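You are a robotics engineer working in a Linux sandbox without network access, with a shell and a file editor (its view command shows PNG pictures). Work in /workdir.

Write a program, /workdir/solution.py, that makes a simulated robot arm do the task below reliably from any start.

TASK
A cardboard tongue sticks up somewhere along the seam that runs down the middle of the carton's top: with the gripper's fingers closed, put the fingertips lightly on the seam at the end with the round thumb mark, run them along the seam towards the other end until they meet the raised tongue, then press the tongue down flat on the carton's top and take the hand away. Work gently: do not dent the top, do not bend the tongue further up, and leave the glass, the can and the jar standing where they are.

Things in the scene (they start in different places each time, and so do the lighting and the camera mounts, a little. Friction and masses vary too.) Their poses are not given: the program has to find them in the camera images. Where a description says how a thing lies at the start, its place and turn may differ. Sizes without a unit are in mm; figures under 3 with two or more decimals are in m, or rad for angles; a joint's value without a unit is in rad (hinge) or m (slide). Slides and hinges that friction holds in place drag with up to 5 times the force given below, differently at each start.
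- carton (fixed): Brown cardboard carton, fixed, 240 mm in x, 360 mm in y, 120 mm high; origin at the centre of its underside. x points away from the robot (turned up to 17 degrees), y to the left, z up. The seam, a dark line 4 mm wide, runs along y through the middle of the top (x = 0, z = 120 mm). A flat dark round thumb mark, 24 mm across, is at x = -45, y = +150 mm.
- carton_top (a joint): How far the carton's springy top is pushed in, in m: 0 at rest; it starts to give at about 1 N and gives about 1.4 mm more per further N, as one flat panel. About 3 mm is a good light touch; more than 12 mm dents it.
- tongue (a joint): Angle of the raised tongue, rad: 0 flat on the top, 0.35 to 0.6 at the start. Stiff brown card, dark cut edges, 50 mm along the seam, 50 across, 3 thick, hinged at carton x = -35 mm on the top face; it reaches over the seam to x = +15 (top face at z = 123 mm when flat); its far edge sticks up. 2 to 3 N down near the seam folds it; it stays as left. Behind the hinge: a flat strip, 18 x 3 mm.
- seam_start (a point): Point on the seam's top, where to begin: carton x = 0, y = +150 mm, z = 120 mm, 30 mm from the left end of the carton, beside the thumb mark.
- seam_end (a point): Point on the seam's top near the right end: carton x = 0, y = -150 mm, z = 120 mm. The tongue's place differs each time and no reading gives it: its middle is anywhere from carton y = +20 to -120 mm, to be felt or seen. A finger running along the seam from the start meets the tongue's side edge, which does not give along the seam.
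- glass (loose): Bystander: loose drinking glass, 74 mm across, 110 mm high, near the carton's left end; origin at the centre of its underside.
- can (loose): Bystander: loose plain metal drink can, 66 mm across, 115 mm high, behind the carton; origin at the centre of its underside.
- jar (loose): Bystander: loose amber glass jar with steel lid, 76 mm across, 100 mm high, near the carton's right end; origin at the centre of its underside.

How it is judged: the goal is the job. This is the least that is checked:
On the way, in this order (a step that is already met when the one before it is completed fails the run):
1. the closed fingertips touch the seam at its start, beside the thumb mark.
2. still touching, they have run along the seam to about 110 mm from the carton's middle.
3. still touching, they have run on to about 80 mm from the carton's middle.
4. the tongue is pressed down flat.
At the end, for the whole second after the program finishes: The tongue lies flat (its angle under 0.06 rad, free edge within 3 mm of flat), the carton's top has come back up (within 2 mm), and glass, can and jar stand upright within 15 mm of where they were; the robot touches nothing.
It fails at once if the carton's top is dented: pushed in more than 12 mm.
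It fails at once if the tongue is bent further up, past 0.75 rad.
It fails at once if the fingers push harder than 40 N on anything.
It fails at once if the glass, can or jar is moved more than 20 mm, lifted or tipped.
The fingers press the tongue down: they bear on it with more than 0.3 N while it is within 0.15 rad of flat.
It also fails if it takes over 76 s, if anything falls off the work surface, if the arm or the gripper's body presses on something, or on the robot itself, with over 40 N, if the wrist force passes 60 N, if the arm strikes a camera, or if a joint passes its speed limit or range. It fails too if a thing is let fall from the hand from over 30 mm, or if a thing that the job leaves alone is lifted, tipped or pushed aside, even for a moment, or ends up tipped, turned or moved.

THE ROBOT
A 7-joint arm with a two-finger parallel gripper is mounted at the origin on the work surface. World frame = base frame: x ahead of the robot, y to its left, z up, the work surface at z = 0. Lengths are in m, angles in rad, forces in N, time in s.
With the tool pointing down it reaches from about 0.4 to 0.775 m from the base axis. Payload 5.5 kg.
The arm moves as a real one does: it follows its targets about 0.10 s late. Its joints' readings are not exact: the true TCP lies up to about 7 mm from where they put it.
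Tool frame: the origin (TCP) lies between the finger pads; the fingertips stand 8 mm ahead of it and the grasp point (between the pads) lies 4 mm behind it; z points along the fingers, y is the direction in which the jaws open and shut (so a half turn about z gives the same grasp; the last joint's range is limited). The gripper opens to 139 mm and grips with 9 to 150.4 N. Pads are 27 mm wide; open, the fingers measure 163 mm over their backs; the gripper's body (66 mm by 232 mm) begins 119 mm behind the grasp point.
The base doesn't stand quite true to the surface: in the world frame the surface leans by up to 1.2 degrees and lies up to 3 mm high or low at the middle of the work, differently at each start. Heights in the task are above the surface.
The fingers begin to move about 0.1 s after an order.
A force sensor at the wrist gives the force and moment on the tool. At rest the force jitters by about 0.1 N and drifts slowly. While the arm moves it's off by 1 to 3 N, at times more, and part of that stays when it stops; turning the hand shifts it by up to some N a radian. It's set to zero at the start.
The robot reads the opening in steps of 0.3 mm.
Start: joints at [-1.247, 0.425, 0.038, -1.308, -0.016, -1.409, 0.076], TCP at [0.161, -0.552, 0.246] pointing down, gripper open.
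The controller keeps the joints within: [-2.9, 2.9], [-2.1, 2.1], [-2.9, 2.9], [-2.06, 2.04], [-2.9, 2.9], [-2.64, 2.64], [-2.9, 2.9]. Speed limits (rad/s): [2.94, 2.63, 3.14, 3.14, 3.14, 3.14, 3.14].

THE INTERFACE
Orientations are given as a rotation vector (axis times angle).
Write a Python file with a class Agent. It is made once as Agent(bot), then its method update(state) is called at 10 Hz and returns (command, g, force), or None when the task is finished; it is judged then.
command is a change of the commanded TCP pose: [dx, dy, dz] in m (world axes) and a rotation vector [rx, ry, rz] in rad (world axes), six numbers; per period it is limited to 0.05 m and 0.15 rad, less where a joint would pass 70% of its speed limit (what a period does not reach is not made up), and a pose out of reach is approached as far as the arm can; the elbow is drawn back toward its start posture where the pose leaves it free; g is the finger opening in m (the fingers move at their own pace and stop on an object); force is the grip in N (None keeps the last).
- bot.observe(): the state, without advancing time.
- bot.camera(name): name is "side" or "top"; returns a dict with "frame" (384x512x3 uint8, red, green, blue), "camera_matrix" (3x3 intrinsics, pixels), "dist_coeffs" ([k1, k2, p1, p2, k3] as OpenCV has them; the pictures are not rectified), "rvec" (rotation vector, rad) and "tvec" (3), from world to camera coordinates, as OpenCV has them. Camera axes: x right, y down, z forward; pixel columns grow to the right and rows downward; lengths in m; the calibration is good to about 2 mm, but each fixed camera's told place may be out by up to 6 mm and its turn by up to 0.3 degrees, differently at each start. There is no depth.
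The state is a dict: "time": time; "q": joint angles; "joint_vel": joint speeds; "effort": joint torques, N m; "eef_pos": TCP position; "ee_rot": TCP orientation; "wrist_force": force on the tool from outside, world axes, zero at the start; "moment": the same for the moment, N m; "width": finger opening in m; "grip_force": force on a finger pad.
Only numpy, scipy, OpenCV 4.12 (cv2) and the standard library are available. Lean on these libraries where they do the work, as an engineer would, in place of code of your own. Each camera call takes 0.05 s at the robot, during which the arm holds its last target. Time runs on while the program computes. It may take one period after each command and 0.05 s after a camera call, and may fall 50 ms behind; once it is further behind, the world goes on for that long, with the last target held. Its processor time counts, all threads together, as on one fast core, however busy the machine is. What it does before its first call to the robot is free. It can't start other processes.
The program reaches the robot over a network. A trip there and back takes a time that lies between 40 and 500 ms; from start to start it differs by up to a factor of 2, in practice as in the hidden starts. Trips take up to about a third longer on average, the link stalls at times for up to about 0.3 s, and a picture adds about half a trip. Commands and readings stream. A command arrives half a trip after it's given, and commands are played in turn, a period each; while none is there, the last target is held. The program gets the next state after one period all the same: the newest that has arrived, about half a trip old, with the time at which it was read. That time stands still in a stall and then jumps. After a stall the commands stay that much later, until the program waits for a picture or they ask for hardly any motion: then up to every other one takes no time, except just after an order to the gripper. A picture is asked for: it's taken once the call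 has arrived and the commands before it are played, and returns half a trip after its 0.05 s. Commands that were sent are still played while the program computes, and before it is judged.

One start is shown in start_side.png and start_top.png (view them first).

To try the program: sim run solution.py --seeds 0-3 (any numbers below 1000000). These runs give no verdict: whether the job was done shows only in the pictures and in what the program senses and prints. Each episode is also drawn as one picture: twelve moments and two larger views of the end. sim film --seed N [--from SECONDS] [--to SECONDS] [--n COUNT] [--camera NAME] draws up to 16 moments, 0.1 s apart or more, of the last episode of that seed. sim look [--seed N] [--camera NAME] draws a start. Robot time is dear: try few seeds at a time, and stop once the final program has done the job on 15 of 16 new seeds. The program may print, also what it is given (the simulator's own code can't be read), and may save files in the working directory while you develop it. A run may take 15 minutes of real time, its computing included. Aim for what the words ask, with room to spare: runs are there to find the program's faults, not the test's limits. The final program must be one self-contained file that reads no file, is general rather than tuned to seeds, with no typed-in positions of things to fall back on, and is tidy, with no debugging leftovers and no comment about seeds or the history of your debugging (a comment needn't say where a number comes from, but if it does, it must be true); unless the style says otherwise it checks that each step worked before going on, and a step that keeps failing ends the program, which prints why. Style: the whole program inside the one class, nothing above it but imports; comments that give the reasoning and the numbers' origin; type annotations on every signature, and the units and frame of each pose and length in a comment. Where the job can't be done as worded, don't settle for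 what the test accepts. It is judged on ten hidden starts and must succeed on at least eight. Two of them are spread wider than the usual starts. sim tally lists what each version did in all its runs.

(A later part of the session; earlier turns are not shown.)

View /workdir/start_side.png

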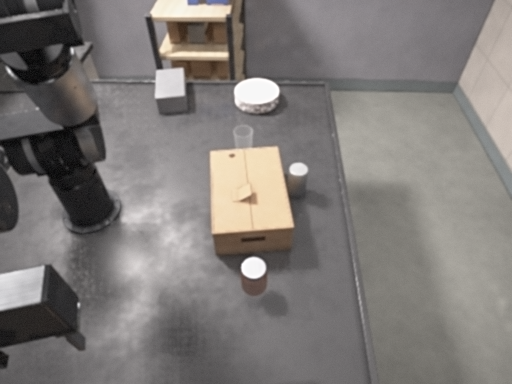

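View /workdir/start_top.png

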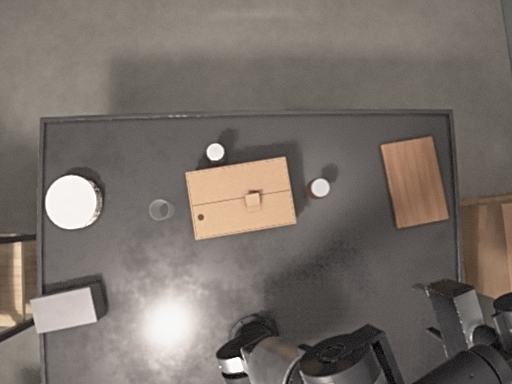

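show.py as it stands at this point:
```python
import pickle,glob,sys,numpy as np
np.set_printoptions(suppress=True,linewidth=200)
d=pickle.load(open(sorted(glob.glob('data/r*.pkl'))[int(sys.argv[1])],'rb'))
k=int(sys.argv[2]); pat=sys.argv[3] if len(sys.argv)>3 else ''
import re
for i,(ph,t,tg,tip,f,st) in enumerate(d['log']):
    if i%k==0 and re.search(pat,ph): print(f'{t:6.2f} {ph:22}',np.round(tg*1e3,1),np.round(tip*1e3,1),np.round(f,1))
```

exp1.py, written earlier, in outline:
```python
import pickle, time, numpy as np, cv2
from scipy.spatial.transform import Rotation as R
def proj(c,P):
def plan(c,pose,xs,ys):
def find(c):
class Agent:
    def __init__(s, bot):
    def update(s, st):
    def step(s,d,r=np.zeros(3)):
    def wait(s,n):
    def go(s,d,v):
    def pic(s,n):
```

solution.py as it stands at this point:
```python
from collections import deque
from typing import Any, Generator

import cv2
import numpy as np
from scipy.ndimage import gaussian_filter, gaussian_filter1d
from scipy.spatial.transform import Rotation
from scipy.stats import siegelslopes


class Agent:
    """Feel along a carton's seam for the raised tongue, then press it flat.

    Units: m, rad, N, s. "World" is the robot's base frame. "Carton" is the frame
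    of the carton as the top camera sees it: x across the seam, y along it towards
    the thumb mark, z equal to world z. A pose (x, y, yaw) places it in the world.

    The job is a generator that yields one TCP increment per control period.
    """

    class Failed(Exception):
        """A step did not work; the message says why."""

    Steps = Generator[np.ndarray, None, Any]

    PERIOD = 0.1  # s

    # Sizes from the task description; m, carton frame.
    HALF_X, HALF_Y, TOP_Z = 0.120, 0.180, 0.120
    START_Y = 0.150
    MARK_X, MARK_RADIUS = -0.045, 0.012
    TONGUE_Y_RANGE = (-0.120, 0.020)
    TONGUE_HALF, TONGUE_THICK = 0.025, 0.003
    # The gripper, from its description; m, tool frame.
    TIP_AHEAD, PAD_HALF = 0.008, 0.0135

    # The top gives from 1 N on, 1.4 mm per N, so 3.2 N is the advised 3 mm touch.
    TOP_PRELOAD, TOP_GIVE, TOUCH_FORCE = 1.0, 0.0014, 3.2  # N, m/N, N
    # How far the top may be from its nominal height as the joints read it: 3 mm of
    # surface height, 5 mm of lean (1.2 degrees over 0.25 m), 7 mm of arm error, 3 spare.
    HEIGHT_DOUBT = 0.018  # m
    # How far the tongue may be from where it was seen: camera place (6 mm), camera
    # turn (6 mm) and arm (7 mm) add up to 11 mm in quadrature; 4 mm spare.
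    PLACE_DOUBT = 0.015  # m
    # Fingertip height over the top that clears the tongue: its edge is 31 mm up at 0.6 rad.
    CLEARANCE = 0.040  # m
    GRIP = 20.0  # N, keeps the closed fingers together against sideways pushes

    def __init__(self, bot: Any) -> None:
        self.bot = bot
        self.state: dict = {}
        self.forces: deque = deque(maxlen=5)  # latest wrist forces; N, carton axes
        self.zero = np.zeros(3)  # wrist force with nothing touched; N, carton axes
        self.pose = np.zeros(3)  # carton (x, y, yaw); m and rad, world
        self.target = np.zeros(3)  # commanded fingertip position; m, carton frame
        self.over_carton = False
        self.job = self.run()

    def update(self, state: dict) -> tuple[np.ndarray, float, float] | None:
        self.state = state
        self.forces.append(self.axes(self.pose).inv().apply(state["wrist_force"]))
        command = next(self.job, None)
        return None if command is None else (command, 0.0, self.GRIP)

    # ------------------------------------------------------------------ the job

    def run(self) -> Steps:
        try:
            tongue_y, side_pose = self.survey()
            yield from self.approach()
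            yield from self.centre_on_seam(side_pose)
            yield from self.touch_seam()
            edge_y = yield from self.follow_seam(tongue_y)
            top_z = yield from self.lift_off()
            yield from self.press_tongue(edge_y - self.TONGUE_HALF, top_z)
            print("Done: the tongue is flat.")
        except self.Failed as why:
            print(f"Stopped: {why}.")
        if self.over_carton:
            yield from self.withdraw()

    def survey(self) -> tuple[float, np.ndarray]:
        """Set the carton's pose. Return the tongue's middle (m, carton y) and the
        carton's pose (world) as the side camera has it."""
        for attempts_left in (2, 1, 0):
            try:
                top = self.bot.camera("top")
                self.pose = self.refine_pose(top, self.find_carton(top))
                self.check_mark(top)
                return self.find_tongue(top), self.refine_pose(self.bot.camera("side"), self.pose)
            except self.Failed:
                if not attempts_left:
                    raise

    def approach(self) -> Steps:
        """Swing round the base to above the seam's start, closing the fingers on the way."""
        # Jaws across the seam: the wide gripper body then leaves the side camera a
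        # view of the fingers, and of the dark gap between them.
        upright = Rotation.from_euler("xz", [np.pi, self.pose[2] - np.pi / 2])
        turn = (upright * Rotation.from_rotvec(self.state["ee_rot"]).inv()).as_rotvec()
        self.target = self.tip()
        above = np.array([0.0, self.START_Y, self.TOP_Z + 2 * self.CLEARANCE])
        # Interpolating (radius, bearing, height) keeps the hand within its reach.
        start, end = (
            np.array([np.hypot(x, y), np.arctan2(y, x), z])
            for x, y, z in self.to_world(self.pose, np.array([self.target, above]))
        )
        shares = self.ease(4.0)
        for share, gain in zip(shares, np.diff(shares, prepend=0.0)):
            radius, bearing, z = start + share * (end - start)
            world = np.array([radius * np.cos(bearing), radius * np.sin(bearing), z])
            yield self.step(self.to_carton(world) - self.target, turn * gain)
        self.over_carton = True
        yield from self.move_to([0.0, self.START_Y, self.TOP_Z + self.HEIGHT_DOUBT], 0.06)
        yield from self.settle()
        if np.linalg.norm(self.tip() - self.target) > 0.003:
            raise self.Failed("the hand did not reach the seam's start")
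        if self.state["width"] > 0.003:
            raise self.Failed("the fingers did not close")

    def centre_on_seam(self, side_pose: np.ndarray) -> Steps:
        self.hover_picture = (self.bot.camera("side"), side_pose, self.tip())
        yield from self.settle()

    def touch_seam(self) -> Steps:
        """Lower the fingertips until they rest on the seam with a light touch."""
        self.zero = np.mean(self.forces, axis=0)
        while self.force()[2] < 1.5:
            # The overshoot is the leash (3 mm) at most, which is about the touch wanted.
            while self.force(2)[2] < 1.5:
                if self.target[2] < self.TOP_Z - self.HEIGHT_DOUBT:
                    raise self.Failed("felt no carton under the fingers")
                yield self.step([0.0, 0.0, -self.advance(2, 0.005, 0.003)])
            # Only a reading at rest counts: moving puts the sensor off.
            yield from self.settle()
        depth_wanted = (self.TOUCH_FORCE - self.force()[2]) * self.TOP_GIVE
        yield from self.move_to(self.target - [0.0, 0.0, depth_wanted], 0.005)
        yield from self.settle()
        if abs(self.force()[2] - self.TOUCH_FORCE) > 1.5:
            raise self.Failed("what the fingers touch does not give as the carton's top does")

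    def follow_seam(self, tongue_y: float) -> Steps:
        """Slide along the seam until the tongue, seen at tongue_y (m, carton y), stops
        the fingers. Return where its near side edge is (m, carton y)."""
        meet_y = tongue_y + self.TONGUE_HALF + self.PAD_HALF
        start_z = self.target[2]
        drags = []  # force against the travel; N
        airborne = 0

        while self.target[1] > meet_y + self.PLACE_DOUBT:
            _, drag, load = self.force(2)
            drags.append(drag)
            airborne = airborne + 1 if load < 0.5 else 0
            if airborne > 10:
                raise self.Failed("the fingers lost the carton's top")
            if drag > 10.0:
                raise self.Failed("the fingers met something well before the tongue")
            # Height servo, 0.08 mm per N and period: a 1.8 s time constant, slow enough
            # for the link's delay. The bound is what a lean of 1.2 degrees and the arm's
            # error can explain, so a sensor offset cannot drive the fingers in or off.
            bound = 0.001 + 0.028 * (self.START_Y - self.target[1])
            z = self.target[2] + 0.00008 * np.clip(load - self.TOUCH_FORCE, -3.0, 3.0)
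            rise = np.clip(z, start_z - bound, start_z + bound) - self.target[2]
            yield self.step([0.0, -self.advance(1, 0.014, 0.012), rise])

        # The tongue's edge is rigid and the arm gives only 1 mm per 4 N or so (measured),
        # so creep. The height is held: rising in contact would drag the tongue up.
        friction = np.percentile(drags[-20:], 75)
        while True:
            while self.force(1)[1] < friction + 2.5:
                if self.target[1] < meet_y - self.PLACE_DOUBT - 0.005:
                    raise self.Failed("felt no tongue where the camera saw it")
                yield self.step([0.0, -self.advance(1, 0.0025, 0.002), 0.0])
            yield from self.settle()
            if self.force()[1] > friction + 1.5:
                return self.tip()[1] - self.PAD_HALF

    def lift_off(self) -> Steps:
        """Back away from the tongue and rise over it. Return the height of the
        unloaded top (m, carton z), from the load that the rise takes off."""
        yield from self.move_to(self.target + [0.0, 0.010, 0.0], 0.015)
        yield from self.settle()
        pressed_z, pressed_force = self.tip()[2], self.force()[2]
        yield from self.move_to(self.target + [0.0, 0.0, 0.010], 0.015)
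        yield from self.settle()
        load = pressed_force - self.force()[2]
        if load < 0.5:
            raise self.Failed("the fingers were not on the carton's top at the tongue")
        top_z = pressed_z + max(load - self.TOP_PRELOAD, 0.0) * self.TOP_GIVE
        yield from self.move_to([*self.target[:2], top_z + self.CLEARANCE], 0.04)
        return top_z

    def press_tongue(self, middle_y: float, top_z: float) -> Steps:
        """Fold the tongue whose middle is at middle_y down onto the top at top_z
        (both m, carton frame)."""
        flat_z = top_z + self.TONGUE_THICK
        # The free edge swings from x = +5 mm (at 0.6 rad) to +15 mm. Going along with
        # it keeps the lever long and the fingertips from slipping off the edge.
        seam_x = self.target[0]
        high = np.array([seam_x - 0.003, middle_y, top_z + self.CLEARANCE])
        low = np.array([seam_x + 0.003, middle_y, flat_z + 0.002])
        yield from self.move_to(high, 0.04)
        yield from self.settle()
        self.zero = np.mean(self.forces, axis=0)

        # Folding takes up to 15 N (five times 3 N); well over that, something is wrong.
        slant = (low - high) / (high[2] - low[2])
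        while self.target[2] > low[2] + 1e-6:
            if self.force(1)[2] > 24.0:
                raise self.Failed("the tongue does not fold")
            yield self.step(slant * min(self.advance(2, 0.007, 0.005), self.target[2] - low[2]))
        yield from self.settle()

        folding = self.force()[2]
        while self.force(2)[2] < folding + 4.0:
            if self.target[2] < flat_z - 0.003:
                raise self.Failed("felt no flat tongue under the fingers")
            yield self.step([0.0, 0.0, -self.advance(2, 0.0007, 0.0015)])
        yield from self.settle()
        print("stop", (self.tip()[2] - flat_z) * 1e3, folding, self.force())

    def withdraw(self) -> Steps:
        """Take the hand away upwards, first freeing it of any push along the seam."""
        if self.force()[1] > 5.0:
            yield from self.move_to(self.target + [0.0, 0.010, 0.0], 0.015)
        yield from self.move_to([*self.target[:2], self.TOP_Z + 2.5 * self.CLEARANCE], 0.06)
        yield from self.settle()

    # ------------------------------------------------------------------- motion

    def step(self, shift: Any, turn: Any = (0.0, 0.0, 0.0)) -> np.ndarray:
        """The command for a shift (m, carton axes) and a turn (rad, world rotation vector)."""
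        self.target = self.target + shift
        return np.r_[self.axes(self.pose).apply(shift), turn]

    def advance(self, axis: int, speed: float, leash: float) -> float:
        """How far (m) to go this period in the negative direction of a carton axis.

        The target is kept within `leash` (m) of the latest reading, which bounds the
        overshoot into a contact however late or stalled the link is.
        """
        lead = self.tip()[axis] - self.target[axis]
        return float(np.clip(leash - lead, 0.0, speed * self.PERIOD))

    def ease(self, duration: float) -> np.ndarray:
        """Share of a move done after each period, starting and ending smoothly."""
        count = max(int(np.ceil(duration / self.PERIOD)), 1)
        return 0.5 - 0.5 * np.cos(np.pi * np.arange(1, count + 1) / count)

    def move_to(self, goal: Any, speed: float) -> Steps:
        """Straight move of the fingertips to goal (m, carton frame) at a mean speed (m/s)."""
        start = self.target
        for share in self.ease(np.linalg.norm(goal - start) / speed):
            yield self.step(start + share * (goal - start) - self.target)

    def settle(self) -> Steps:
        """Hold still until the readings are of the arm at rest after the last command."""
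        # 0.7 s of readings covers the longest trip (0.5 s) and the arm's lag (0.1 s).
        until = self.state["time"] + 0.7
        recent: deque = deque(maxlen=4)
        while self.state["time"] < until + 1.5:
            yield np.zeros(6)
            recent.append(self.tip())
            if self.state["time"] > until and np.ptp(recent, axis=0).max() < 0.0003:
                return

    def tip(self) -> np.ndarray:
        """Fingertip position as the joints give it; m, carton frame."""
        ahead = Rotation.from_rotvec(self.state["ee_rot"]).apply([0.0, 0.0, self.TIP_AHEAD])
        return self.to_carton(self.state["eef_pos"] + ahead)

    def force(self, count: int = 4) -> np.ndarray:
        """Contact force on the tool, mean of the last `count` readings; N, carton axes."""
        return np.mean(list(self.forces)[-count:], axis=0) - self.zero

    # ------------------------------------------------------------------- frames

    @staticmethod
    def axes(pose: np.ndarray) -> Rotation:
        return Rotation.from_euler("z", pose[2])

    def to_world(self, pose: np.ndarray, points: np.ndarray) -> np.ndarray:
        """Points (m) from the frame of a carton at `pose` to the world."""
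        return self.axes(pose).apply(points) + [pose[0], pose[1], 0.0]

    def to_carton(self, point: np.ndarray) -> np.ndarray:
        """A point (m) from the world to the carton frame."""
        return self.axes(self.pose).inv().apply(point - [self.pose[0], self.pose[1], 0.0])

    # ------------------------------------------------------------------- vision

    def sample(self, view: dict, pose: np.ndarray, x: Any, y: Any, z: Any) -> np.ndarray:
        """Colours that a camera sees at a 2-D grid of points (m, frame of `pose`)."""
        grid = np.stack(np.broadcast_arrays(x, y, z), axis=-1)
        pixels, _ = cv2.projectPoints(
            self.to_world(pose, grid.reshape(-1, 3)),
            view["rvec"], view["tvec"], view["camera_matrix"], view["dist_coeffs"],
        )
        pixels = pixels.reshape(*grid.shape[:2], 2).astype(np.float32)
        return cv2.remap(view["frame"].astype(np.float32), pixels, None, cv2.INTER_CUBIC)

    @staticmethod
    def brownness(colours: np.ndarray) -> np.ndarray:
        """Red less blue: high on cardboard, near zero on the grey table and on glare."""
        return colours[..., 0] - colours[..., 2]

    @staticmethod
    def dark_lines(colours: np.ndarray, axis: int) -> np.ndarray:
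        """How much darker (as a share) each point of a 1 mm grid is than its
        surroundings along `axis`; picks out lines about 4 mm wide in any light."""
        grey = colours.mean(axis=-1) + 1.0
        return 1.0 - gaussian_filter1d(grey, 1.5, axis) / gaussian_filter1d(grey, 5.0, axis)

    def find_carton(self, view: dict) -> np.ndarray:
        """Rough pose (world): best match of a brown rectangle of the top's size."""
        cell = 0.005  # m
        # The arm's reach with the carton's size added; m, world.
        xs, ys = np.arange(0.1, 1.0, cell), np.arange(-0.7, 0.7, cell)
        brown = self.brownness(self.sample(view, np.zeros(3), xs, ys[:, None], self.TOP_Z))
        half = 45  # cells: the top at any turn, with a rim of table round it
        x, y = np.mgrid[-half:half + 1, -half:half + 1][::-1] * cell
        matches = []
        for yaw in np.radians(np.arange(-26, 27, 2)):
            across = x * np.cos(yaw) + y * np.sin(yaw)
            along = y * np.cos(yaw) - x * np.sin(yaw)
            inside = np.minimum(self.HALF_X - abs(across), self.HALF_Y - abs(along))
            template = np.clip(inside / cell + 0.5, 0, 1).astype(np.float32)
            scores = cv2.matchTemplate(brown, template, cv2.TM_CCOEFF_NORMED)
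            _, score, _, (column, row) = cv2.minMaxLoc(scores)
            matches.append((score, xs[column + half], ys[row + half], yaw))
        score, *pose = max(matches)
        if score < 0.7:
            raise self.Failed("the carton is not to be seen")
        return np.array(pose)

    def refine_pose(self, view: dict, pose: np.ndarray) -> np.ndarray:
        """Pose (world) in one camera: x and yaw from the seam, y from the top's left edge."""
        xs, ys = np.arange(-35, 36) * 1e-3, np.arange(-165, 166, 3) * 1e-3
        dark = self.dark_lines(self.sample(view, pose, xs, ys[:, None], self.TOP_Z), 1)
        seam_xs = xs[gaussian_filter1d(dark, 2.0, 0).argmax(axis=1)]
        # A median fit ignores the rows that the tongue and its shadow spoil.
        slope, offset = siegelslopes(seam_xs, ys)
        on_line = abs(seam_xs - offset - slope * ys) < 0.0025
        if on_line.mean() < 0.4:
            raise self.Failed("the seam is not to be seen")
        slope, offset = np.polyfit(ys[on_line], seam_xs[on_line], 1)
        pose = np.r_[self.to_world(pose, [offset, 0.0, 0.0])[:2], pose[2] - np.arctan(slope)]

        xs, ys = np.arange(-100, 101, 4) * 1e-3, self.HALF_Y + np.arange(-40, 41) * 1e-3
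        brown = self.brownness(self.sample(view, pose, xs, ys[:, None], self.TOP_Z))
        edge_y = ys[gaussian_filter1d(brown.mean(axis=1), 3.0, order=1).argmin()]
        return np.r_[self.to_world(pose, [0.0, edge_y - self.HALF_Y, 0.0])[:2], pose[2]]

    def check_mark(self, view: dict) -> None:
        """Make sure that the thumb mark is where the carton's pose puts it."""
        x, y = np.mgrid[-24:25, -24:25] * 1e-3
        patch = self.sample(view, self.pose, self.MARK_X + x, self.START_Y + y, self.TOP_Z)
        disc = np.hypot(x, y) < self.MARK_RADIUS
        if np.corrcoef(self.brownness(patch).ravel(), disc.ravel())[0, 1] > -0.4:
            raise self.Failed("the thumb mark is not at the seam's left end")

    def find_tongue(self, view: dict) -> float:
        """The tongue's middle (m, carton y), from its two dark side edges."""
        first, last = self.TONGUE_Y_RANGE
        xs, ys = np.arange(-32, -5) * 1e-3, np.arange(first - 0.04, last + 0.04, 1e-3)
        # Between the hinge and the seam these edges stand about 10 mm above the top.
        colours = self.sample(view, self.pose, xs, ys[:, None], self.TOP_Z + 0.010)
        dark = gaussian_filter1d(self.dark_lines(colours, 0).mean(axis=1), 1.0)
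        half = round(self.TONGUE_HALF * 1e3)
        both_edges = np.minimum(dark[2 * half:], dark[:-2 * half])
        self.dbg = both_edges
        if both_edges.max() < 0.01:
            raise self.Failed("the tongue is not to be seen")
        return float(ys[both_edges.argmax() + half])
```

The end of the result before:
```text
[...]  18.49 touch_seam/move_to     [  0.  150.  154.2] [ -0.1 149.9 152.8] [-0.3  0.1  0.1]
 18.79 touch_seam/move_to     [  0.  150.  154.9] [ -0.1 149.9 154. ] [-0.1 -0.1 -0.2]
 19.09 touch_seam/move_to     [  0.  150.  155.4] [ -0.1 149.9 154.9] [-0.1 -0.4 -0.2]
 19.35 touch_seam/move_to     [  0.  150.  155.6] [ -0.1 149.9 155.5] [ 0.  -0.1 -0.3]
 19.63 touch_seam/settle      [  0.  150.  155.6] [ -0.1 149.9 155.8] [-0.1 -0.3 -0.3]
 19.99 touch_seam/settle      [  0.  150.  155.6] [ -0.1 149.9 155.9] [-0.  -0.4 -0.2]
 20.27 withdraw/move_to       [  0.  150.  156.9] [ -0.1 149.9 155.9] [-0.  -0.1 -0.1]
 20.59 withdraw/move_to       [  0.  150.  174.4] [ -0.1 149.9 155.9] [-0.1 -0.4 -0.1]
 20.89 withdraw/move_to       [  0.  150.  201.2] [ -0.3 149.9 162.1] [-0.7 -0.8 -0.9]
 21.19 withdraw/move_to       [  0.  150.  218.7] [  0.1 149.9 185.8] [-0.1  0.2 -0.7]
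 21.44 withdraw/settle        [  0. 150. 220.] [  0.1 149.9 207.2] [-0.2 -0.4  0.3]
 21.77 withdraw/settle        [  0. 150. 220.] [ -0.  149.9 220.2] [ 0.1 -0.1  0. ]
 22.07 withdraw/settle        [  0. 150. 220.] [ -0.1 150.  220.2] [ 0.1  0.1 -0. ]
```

```bash
cd /workdir; sim film --seed 1 --from 11 --to 13 --n 4; python3 show.py 2 4 'follow|lift|press|withd'; cat > hov.py <<'E'
import pickle,glob,sys,numpy as np,cv2
from solution import Agent
from exp1 import proj
ims=[]
for f in sorted(glob.glob('data/r*.pkl'))[int(sys.argv[1]):]:
    d=pickle.load(open(f,'rb')); a=Agent(None); a.pose=d['pose']
    n,c,st=d['pics'][2]; a.state=st; sp=a.refine_pose(d['side'],a.pose); tip=a.tip()
    u,v=proj(c,a.to_world(sp,tip))[0]
    im=cv2.resize(cv2.getRectSubPix(c['frame'],(41,51),(u,v-10)),None,fx=8,fy=8,interpolation=cv2.INTER_CUBIC)[:,:,::-1].copy()
    for P in ([0,-.0135,0],[0,-.0135,.05],[.008,-.0135,0],[-.008,-.0135,0]):
        q=(proj(c,a.to_world(sp,tip+P))[0]-[u-20,v-35]+.5)*8
        cv2.circle(im,tuple(int(x) for x in q),2,(0,0,255),-1)
    ims.append(im)
while len(ims)%6: ims.append(ims[0]*0)
cv2.imwrite('r.png',np.vstack([np.hstack(ims[i:i+6]) for i in range(0,len(ims),6)]))
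E
python3 hov.py 0
```

View /workdir/pics/film_16_1.png

View /workdir/r.png

```text
picture: /workdir/pics/part_0_1.png
 12.78 follow_seam            [  0.  148.6 120.9] [ -0.1 149.8 121.2] [0.5 0.9 3.5]
 13.18 follow_seam            [  0. 143. 121.] [ -0.1 149.8 121.2] [0.5 1.9 3.4]
 13.58 follow_seam            [  0.  137.4 121. ] [ -0.1 144.4 120.8] [0.1 2.5 3.6]
 13.98 follow_seam            [  0.  131.8 121.1] [ -0.  138.5 121.3] [-0.3  2.2  3.7]
 14.38 follow_seam            [  0.  126.2 121.1] [ -0.1 133.  121.4] [0.1 1.9 3.4]
 14.77 follow_seam            [  0.  120.6 121.1] [ -0.1 127.5 121.5] [0.2 2.3 3.1]
 15.16 follow_seam            [  0. 115. 121.] [ -0.1 122.  121.5] [-0.3  2.   2.9]
 15.60 follow_seam            [  0.  109.4 121. ] [ -0.1 115.9 121.4] [0.4 1.6 3.1]
 15.98 follow_seam            [  0.  103.8 120.9] [ -0.1 110.5 121.3] [0.  2.4 2.9]
 16.37 follow_seam            [  0.   98.2 120.8] [ -0.1 105.1 121.3] [0.  1.7 3.2]
 16.79 follow_seam            [  0.   92.6 120.7] [ -0.1  99.3 121.2] [0.  2.  2.6]
 17.20 follow_seam            [  0.   87.  120.7] [ -0.1  93.6 121.1] [0.3 1.9 3. ]
 17.61 follow_seam            [  0.   81.4 120.5] [ -0.1  87.9 121. ] [-0.3  2.3  2.7]
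 17.96 follow_seam            [  0.   75.8 120.4] [ -0.1  83.  120.9] [-0.1  2.3  3.2]
 18.38 follow_seam            [  0.   70.2 120.4] [ -0.1  77.1 120.8] [0.1 2.2 3.4]
 18.81 follow_seam            [  0.   64.6 120.4] [ -0.1  71.1 120.8] [0.1 2.6 3.3]
 19.19 follow_seam            [  0.   59.  120.4] [ -0.1  65.7 120.8] [-0.3  2.2  3. ]
 19.59 follow_seam            [  0.   57.6 120.3] [ -0.1  60.1 120.7] [0.1 2.5 3. ]
 19.98 follow_seam            [  0.   56.6 120.3] [ -0.1  57.2 120.7] [0.1 2.1 3. ]
 20.38 follow_seam            [  0.   55.6 120.3] [ -0.1  56.8 120.7] [0.3 2.1 3. ]
 20.79 follow_seam            [  0.   54.6 120.3] [ -0.1  55.7 120.7] [0.3 2.2 2.9]
 21.20 follow_seam            [  0.   53.6 120.3] [ -0.1  54.7 120.7] [-0.1  2.3  3.2]
 21.56 follow_seam            [  0.   52.6 120.3] [ -0.   53.8 120.7] [-0.   2.4  3. ]
 21.99 follow_seam            [  0.   51.6 120.3] [ -0.   52.7 120.7] [0.2 2.3 3. ]
 22.41 follow_seam            [  0.   50.6 120.3] [ -0.1  51.6 120.7] [0.2 2.5 2.9]
 22.81 follow_seam            [  0.   49.6 120.3] [ -0.1  50.5 120.7] [-0.1  2.2  3. ]
 23.14 follow_seam            [  0.   48.6 120.3] [ -0.1  49.8 120.7] [-0.2  2.4  2.9]
 23.60 follow_seam            [  0.   47.6 120.3] [ -0.1  48.6 120.7] [0.2 2.4 3. ]
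 24.00 follow_seam            [  0.   46.6 120.3] [ -0.1  47.6 120.7] [-0.2  2.   2.8]
 24.39 follow_seam            [  0.   45.6 120.3] [ -0.   46.7 120.7] [0.2 2.1 2.9]
 24.81 follow_seam            [  0.   44.6 120.3] [ -0.1  45.6 120.7] [-0.2  2.2  2.9]
 25.16 follow_seam            [  0.   43.6 120.3] [ -0.   44.9 120.7] [-0.  2.  3.]
 25.60 follow_seam            [  0.   42.6 120.3] [ -0.   43.8 120.7] [0.1 1.9 2.9]
 25.97 follow_seam            [  0.   41.6 120.3] [ -0.1  42.9 120.7] [-0.1  2.1  3.3]
 26.41 follow_seam            [  0.   40.6 120.3] [ -0.1  41.7 120.7] [0.1 2.  2.9]
 26.77 follow_seam            [  0.   39.6 120.3] [ -0.   40.8 120.7] [0.  1.8 2.7]
 27.21 follow_seam            [  0.   38.6 120.3] [ -0.   39.7 120.7] [-0.2  2.   2.8]
 27.60 follow_seam            [  0.   37.6 120.3] [ -0.   38.6 120.7] [0.1 2.1 3. ]
 27.96 follow_seam            [  0.   36.6 120.3] [ -0.1  37.8 120.7] [-0.1  2.   2.7]
 28.38 follow_seam/settle     [  0.   36.3 120.3] [  0.   37.3 120.7] [-0.5  7.9  3.5]
 28.81 follow_seam/settle     [  0.   36.3 120.3] [  0.   37.2 120.7] [-0.5  9.5  3.8]
 29.21 lift_off/move_to       [  0.   40.2 120.3] [  0.1  37.1 120.8] [-0.3 10.5  3.3]
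 29.57 lift_off/move_to       [  0.   46.3 120.3] [  0.1  37.3 120.8] [-0.5  2.8  1.8]
 30.00 lift_off/settle        [  0.   46.3 120.3] [ -0.2  45.4 120.8] [-0.4 -1.8  2.6]
 30.41 lift_off/move_to       [  0.   46.3 120.8] [  0.  46. 121.] [-0.6 -2.1  2.8]
 30.77 lift_off/move_to       [  0.   46.3 128.5] [  0.   46.  120.9] [-0.1 -1.9  2.8]
 31.20 lift_off/settle        [  0.   46.3 130.3] [ -0.3  46.7 127.7] [0.1 0.1 0.3]
 31.59 lift_off/settle        [  0.   46.3 130.3] [ -0.1  46.5 130.7] [0.1 0.1 0. ]
 31.99 lift_off/move_to       [  0.   46.3 134.2] [ -0.1  46.4 130.7] [ 0.3 -0.1 -0. ]
 32.36 lift_off/move_to       [  0.   46.3 155.2] [ -0.3  46.4 131.1] [ 0.3  0.1 -0.5]
 32.78 press_tongue/move_to   [ -0.1  45.5 163.5] [  0.1  46.4 149.7] [ 0.  -0.2  0.8]
 33.16 press_tongue/move_to   [ -1.1  28.7 163.5] [  0.1  46.2 163.7] [0.4 0.5 0.3]
 33.59 press_tongue/move_to   [ -2.6   5.7 163.5] [ -0.8  34.4 164.1] [0.4 0.3 0.2]
 33.98 press_tongue/settle    [ -3.   -1.3 163.5] [ -2.4  11.  163.9] [ 0.2 -0.3  0.4]
 34.39 press_tongue/settle    [ -3.   -1.3 163.5] [ -3.1  -1.5 163.9] [ 0.1 -0.3  0. ]
 34.77 press_tongue/settle    [ -3.   -1.3 163.5] [ -3.1  -1.2 163.9] [0.2 0.2 0.2]
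 35.19 press_tongue           [ -2.6  -1.3 161.4] [ -3.1  -1.4 163.9] [ 0.2  0.1 -0.2]
 35.58 press_tongue           [ -2.2  -1.3 158.6] [ -2.5  -1.4 163.1] [ 0.2 -0.3  0.1]
 36.00 press_tongue           [ -1.7  -1.3 155.8] [ -2.3  -1.4 159.4] [-0.1 -0.2  0.4]
 36.40 press_tongue           [ -1.2  -1.3 153. ] [ -1.8  -1.4 156.6] [-0.1  0.2 -0.3]
 36.76 press_tongue           [ -0.7  -1.3 150.2] [ -1.4  -1.5 154.1] [-0.2 -0.   0.1]
 37.20 press_tongue           [ -0.2  -1.3 147.4] [ -0.9  -1.5 151. ] [-1.1 -0.2  5.5]
 37.59 press_tongue           [  0.2  -1.3 144.6] [  0.4  -1.5 148.7] [1.1 0.2 6.9]
 38.00 press_tongue           [  0.7  -1.3 141.8] [  1.7  -1.5 146.2] [3.1 0.7 7.7]
 38.39 press_tongue           [  1.2  -1.3 139. ] [  2.9  -1.5 143.7] [5.3 0.7 8.3]
 38.81 press_tongue           [  1.7  -1.3 136.2] [  3.8  -1.5 140.9] [6.2 1.1 8.2]
 39.19 press_tongue           [  2.1  -1.3 133.8] [  4.   -1.7 138.2] [5.3 1.3 7.2]
 39.58 press_tongue           [  2.6  -1.3 131. ] [  4.4  -1.8 135.8] [5.6 1.5 6.7]
 39.98 press_tongue           [  3.   -1.3 128.5] [  4.8  -1.8 132.9] [5.3 1.1 6.4]
 40.41 press_tongue/settle    [  3.   -1.3 128.5] [  5.1  -1.8 130. ] [3.4 0.9 6.3]
 40.77 press_tongue/settle    [  3.   -1.3 128.5] [  4.9  -1.8 129.6] [4.5 1.  6.3]
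 41.19 press_tongue           [  3.   -1.3 128.3] [  4.9  -1.9 129.6] [4.5 1.1 6. ]
 41.54 press_tongue           [  3.   -1.3 128. ] [  4.9  -1.9 129.5] [4.1 1.3 6.2]
 41.97 press_tongue           [  3.   -1.3 127.7] [  4.9  -1.8 129.2] [4.4 1.  6. ]
 42.39 press_tongue           [  3.   -1.3 127.4] [  5.   -1.8 128.9] [4.3 0.9 6. ]
 42.76 press_tongue           [  3.   -1.3 127.2] [  5.   -1.8 128.7] [4.4 0.9 5.9]
 43.18 press_tongue           [  3.   -1.3 126.9] [  5.   -1.8 128.4] [4.4 0.9 5.9]
 43.58 press_tongue           [  3.   -1.3 126.6] [  5.1  -1.8 128.1] [4.6 0.8 6. ]
 43.99 press_tongue           [  3.   -1.3 126.4] [  4.9  -1.8 127.8] [4.  0.3 6. ]
 44.39 press_tongue           [  3.   -1.3 126.1] [  4.9  -1.8 127.6] [4.3 0.7 5.6]
 44.79 press_tongue           [  3.   -1.3 125.8] [  5.   -1.8 127.3] [4.2 0.6 5.8]
 45.17 press_tongue           [  3.   -1.3 125.5] [  4.8  -1.8 127. ] [ 3.  -0.   6.3]
 45.56 press_tongue           [  3.   -1.3 125.3] [  4.8  -1.8 126.7] [3.6 0.2 5.8]
 45.97 press_tongue           [  3.   -1.3 125. ] [  4.8  -1.8 126.5] [3.3 0.3 7.5]
 46.37 press_tongue/settle    [  3.   -1.3 124.9] [  4.8  -1.8 126.3] [ 2.6  0.7 10.7]
 46.81 press_tongue/settle    [  3.   -1.3 124.9] [  4.8  -1.8 126.3] [ 2.   0.7 13.2]
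 47.21 withdraw/move_to       [  3.   -1.3 128.5] [  4.8  -1.8 126.3] [ 1.8  0.6 13. ]
 47.60 withdraw/move_to       [  3.   -1.3 154.2] [  4.7  -1.8 126.3] [4.5 0.5 6.2]
 47.99 withdraw/move_to       [  3.   -1.3 190.6] [  2.9  -1.2 145.9] [ 0.6  0.5 -0.3]
 48.38 withdraw/move_to       [  3.   -1.3 216.4] [  3.1  -1.4 180.3] [0.2 0.6 0. ]
 48.77 withdraw/settle        [  3.   -1.3 220. ] [  3.1  -1.4 211.1] [-0.  -0.2 -0.4]
 49.17 withdraw/settle        [  3.   -1.3 220. ] [  2.9  -1.4 220.2] [-0.5  0.  -0.1]
```

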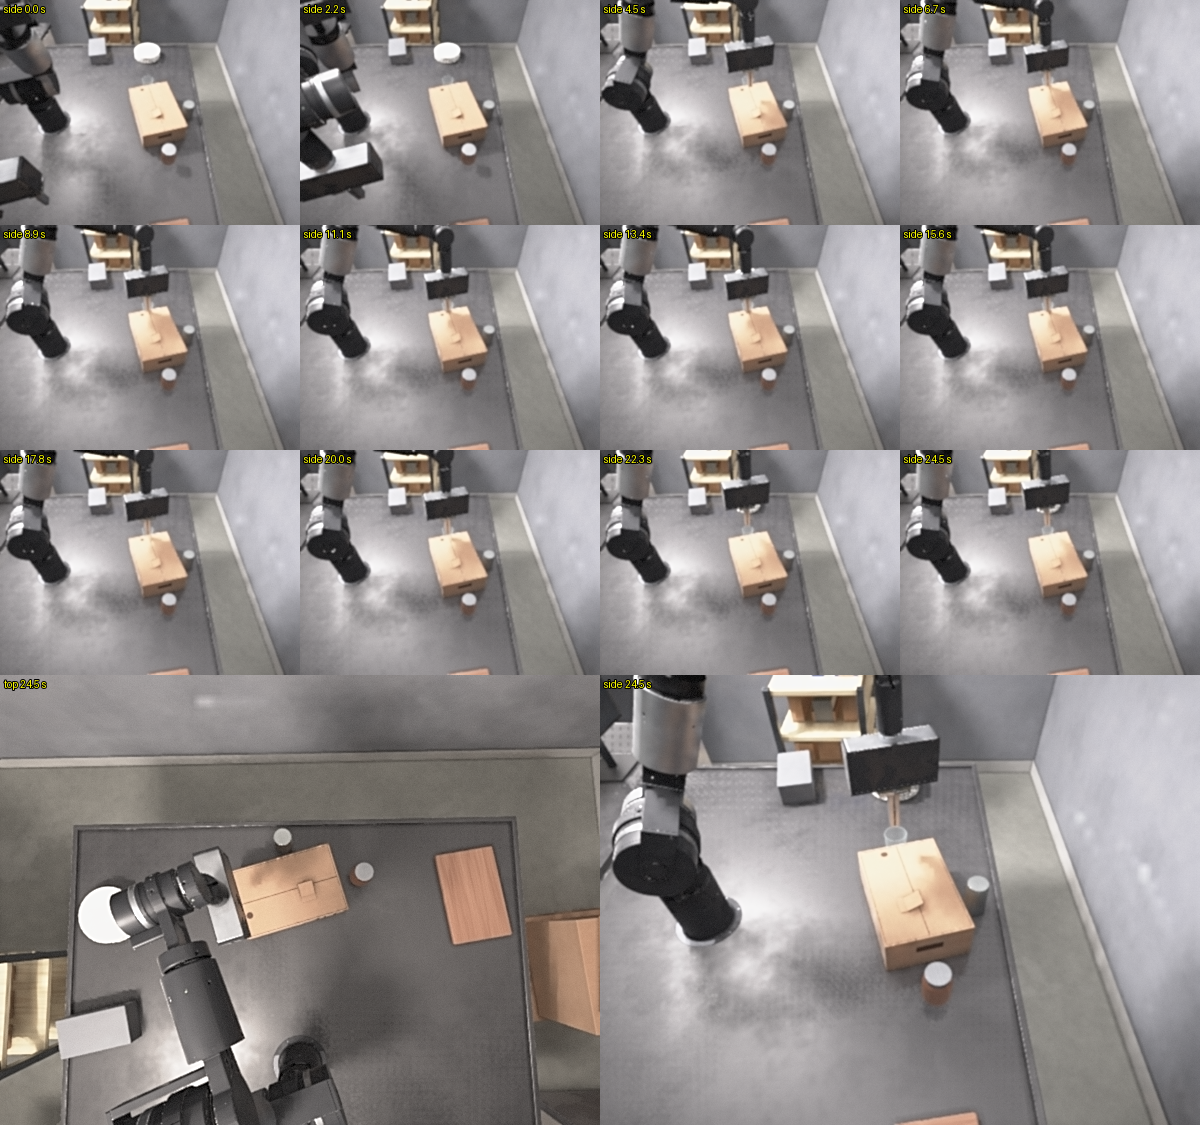

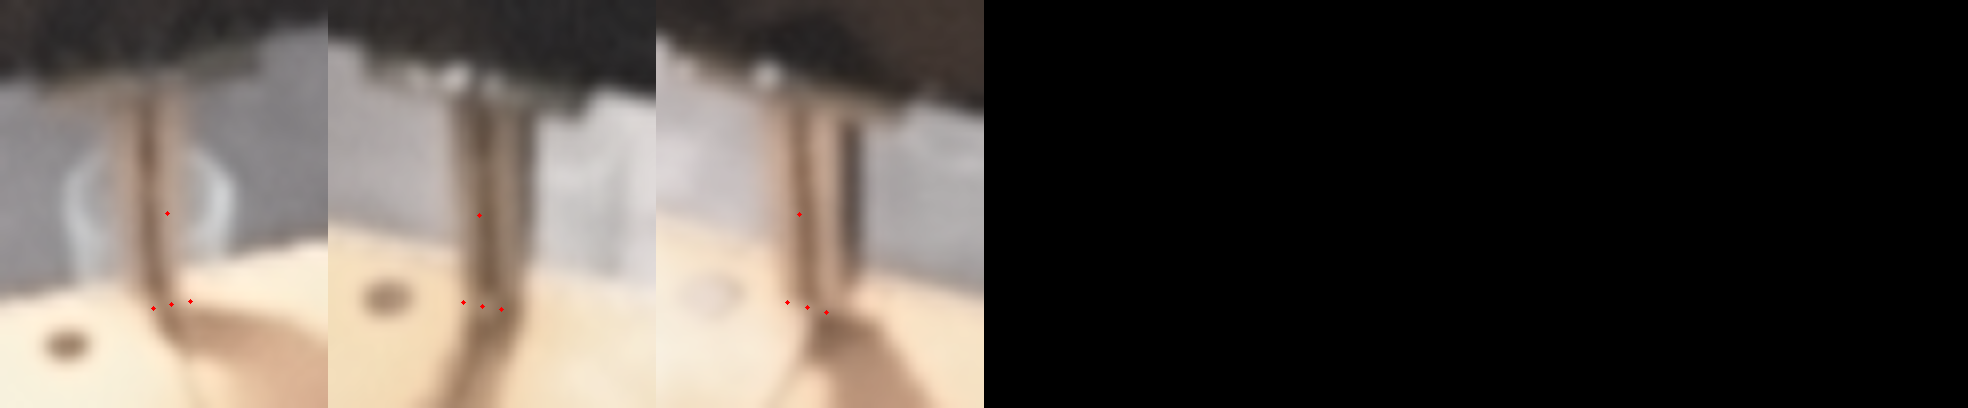

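```bash
cd /workdir; python3 - <<'E'
s=open('solution.py').read()
s=s.replace('''        self.hover_picture = (self.bot.camera("side"), side_pose, self.tip())
''','''        self.bot.camera("side"); self.bot.camera("top")
        yield from self.move_to(self.target - [0, 0.012, 0], 0.03)
''')
s=s.replace("self.advance(2, 0.005, 0.003)","self.advance(2, 0.004, 0.0022)")
s=s.replace("self.advance(1, 0.014, 0.012)","self.advance(1, 0.018, 0.014)").replace("0.0025, 0.002)","0.0025, 0.003)")
s=s.replace('''                return self.tip()[1] - self.PAD_HALF''','''                print("meet err", (self.tip()[1] - meet_y) * 1e3, friction, self.force())
                return self.tip()[1] - self.PAD_HALF''')
a=s.index("        # The free edge swings"); b=s.index("    def withdraw")
s=s[:a]+'''        seam_x = self.target[0]

        def on_arc(z: float) -> np.ndarray:
            """Fingertips at height z, 8 mm inside the free edge (m, carton frame)."""
            height = np.clip(z - flat_z, 0.0, 0.028)  # the edge is 28 mm up at 0.6 rad
            edge_x = self.HINGE_X + np.sqrt(self.TONGUE_LENGTH**2 - height**2)
            return np.array([seam_x + edge_x - 0.008, middle_y, z])

        yield from self.move_to(on_arc(top_z + self.CLEARANCE), 0.04)
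        yield from self.settle()
        self.zero = np.mean(self.forces, axis=0)

        # Going along the edge's arc keeps the lever long and the tips from scraping.
        while self.target[2] > flat_z + 0.002:
            self.check_press_force()
            z = self.target[2] - self.advance(2, 0.007, 0.006)
            yield self.step(on_arc(max(z, flat_z + 0.0019)) - self.target)
        yield from self.settle()

        # Lying flat is a hard stop: creep until the force climbs above what folding took.
        folding = self.force()[2]
        while self.force(2)[2] < folding + 3.0 or self.tip()[2] > flat_z + 0.0015:
            self.check_press_force()
            if self.tip()[2] < flat_z - 0.003:
                raise self.Failed("felt no flat tongue under the fingers")
            yield self.step([0.0, 0.0, -self.advance(2, 0.0008, 0.005)])
        yield from self.settle()
        print("stop", (self.tip()[2] - flat_z) * 1e3, folding, self.force())

    def check_press_force(self) -> None:
        # Folding takes up to 15 N (five times 3 N); well over that, something is wrong.
        if self.force(1)[2] > 24.0:
            raise self.Failed("the tongue does not fold flat")

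'''+s[b:]
s=s.replace("    TONGUE_HALF, TONGUE_THICK = 0.025, 0.003\n","    TONGUE_HALF, TONGUE_THICK = 0.025, 0.003\n    HINGE_X, TONGUE_LENGTH = -0.035, 0.050\n")
open('solution.py','w').write(s)
E
mkdir -p old; mv data/r* old/; cat solution.py wrap.txt > dbg.py; sim run dbg.py --seeds 1,6,8,9,10,11 | grep -v drawn
cat > hov2.py <<'E'
import pickle,glob,sys,numpy as np,cv2
from solution import Agent
from exp1 import proj
ims=[];im2=[]
for f in sorted(glob.glob('data/r*.pkl'))[int(sys.argv[1]):]:
    d=pickle.load(open(f,'rb')); a=Agent(None); a.pose=d['pose']; print(f)
    n,c,st=d['pics'][3]; a.state=st; tip=a.tip()
    u,v=proj(c,a.to_world(a.pose,tip+[0,0,.13]))[0]
    im=cv2.resize(cv2.getRectSubPix(c['frame'],(121,121),(u,v)),None,fx=5,fy=5,interpolation=cv2.INTER_CUBIC)[:,:,::-1].copy()
    for x in np.linspace(-.116,.116,9):
        q=(proj(c,a.to_world(a.pose,tip+[x,-.033,.131]))[0]-[u-60,v-60]+.5)*5
        cv2.circle(im,tuple(int(x) for x in q),2,(0,0,255),-1)
    ims.append(im)
while len(ims)%3: ims.append(ims[0]*0)
cv2.imwrite('r2.png',np.vstack([np.hstack(ims[i:i+3]) for i in range(0,len(ims),3)]))
E
python3 hov2.py 0; python3 hov.py 0
```

View /workdir/r2.png

View /workdir/r.png

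```text
seed 1: ran (58.23 s, 0.17 s of it while the program computed)
  peaks (forces smoothed over 0.04 s; joint_speed as a share of its limit): {'wrist_N': 10.71, 'joint_speed': 0.21}
  printed:
    meet err -15.62762177545375 2.233373242920484 [-0.77253213  8.73060448  5.76128374]
    stop 0.2753815455372316 3.78124030348935 [ 0.39874904  2.96000561 10.27065502]
    Done: the tongue is flat.
    data/r1799216005665547470.pkl
seed 6: ran (52.39 s, 0.17 s of it while the program computed)
  peaks (forces smoothed over 0.04 s; joint_speed as a share of its limit): {'wrist_N': 10.43, 'joint_speed': 0.22}
  printed:
    meet err -3.229202780621248 2.504321155147407 [-0.98838966  9.28171113  5.2401186 ]
    stop 0.31952726320633174 3.2551544847042484 [-0.67935272  1.08968183 10.28959708]
    Done: the tongue is flat.
    data/r1799216001490543254.pkl
seed 8: ran (54.83 s, 0.17 s of it while the program computed)
  peaks (forces smoothed over 0.04 s; joint_speed as a share of its limit): {'wrist_N': 16.21, 'joint_speed': 0.21}
  printed:
    meet err -2.616034083419514 2.079361494813192 [-0.66985335  9.40521958  6.47275088]
    stop 0.3228333685539875 7.823409893307831 [ 1.27319957  4.32224616 15.67209654]
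    Done: the tongue is flat.
    data/r1799216002246060583.pkl
seed 9: ran (50.27 s, 0.17 s of it while the program computed)
  peaks (forces smoothed over 0.04 s; joint_speed as a share of its limit): {'wrist_N': 10.3, 'joint_speed': 0.22}
  printed:
    meet err -6.172643247724777 2.3548330496164764 [-2.25931316  7.90978776  4.83791764]
    stop 0.1930434105513884 3.8898171219589632 [-1.39698263 -0.90329236 10.10719053]
    Done: the tongue is flat.
    data/r1799216003069000730.pkl
seed 10: ran (54.24 s)
  peaks (forces smoothed over 0.04 s; joint_speed as a share of its limit): {'wrist_N': 11.92, 'joint_speed': 0.27}
  printed:
    meet err -3.8210017768778304 2.5694179588613597 [-1.0913522   9.77294482  3.74120936]
    stop 0.18790509364019492 6.077224021358055 [ 0.59675652  1.79486732 11.69263561]
    Done: the tongue is flat.
    data/r1799216043299839876.pkl
seed 11: ran (48.2 s)
  peaks (forces smoothed over 0.04 s; joint_speed as a share of its limit): {'wrist_N': 11.43, 'joint_speed': 0.26}
  printed:
    meet err -1.3732928718919317 2.551142823794005 [-0.24330219  8.80008677  3.48670429]
    stop 0.3304576189821079 5.414359033981724 [ 1.5958213   0.61431835 11.49098261]
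    Done: the tongue is flat.
    data/r1799216038345180300.pkl
6 run
data/r1799216001490543254.pkl
data/r1799216002246060583.pkl
data/r1799216003069000730.pkl
data/r1799216005665547470.pkl
data/r1799216038345180300.pkl
data/r1799216043299839876.pkl
```

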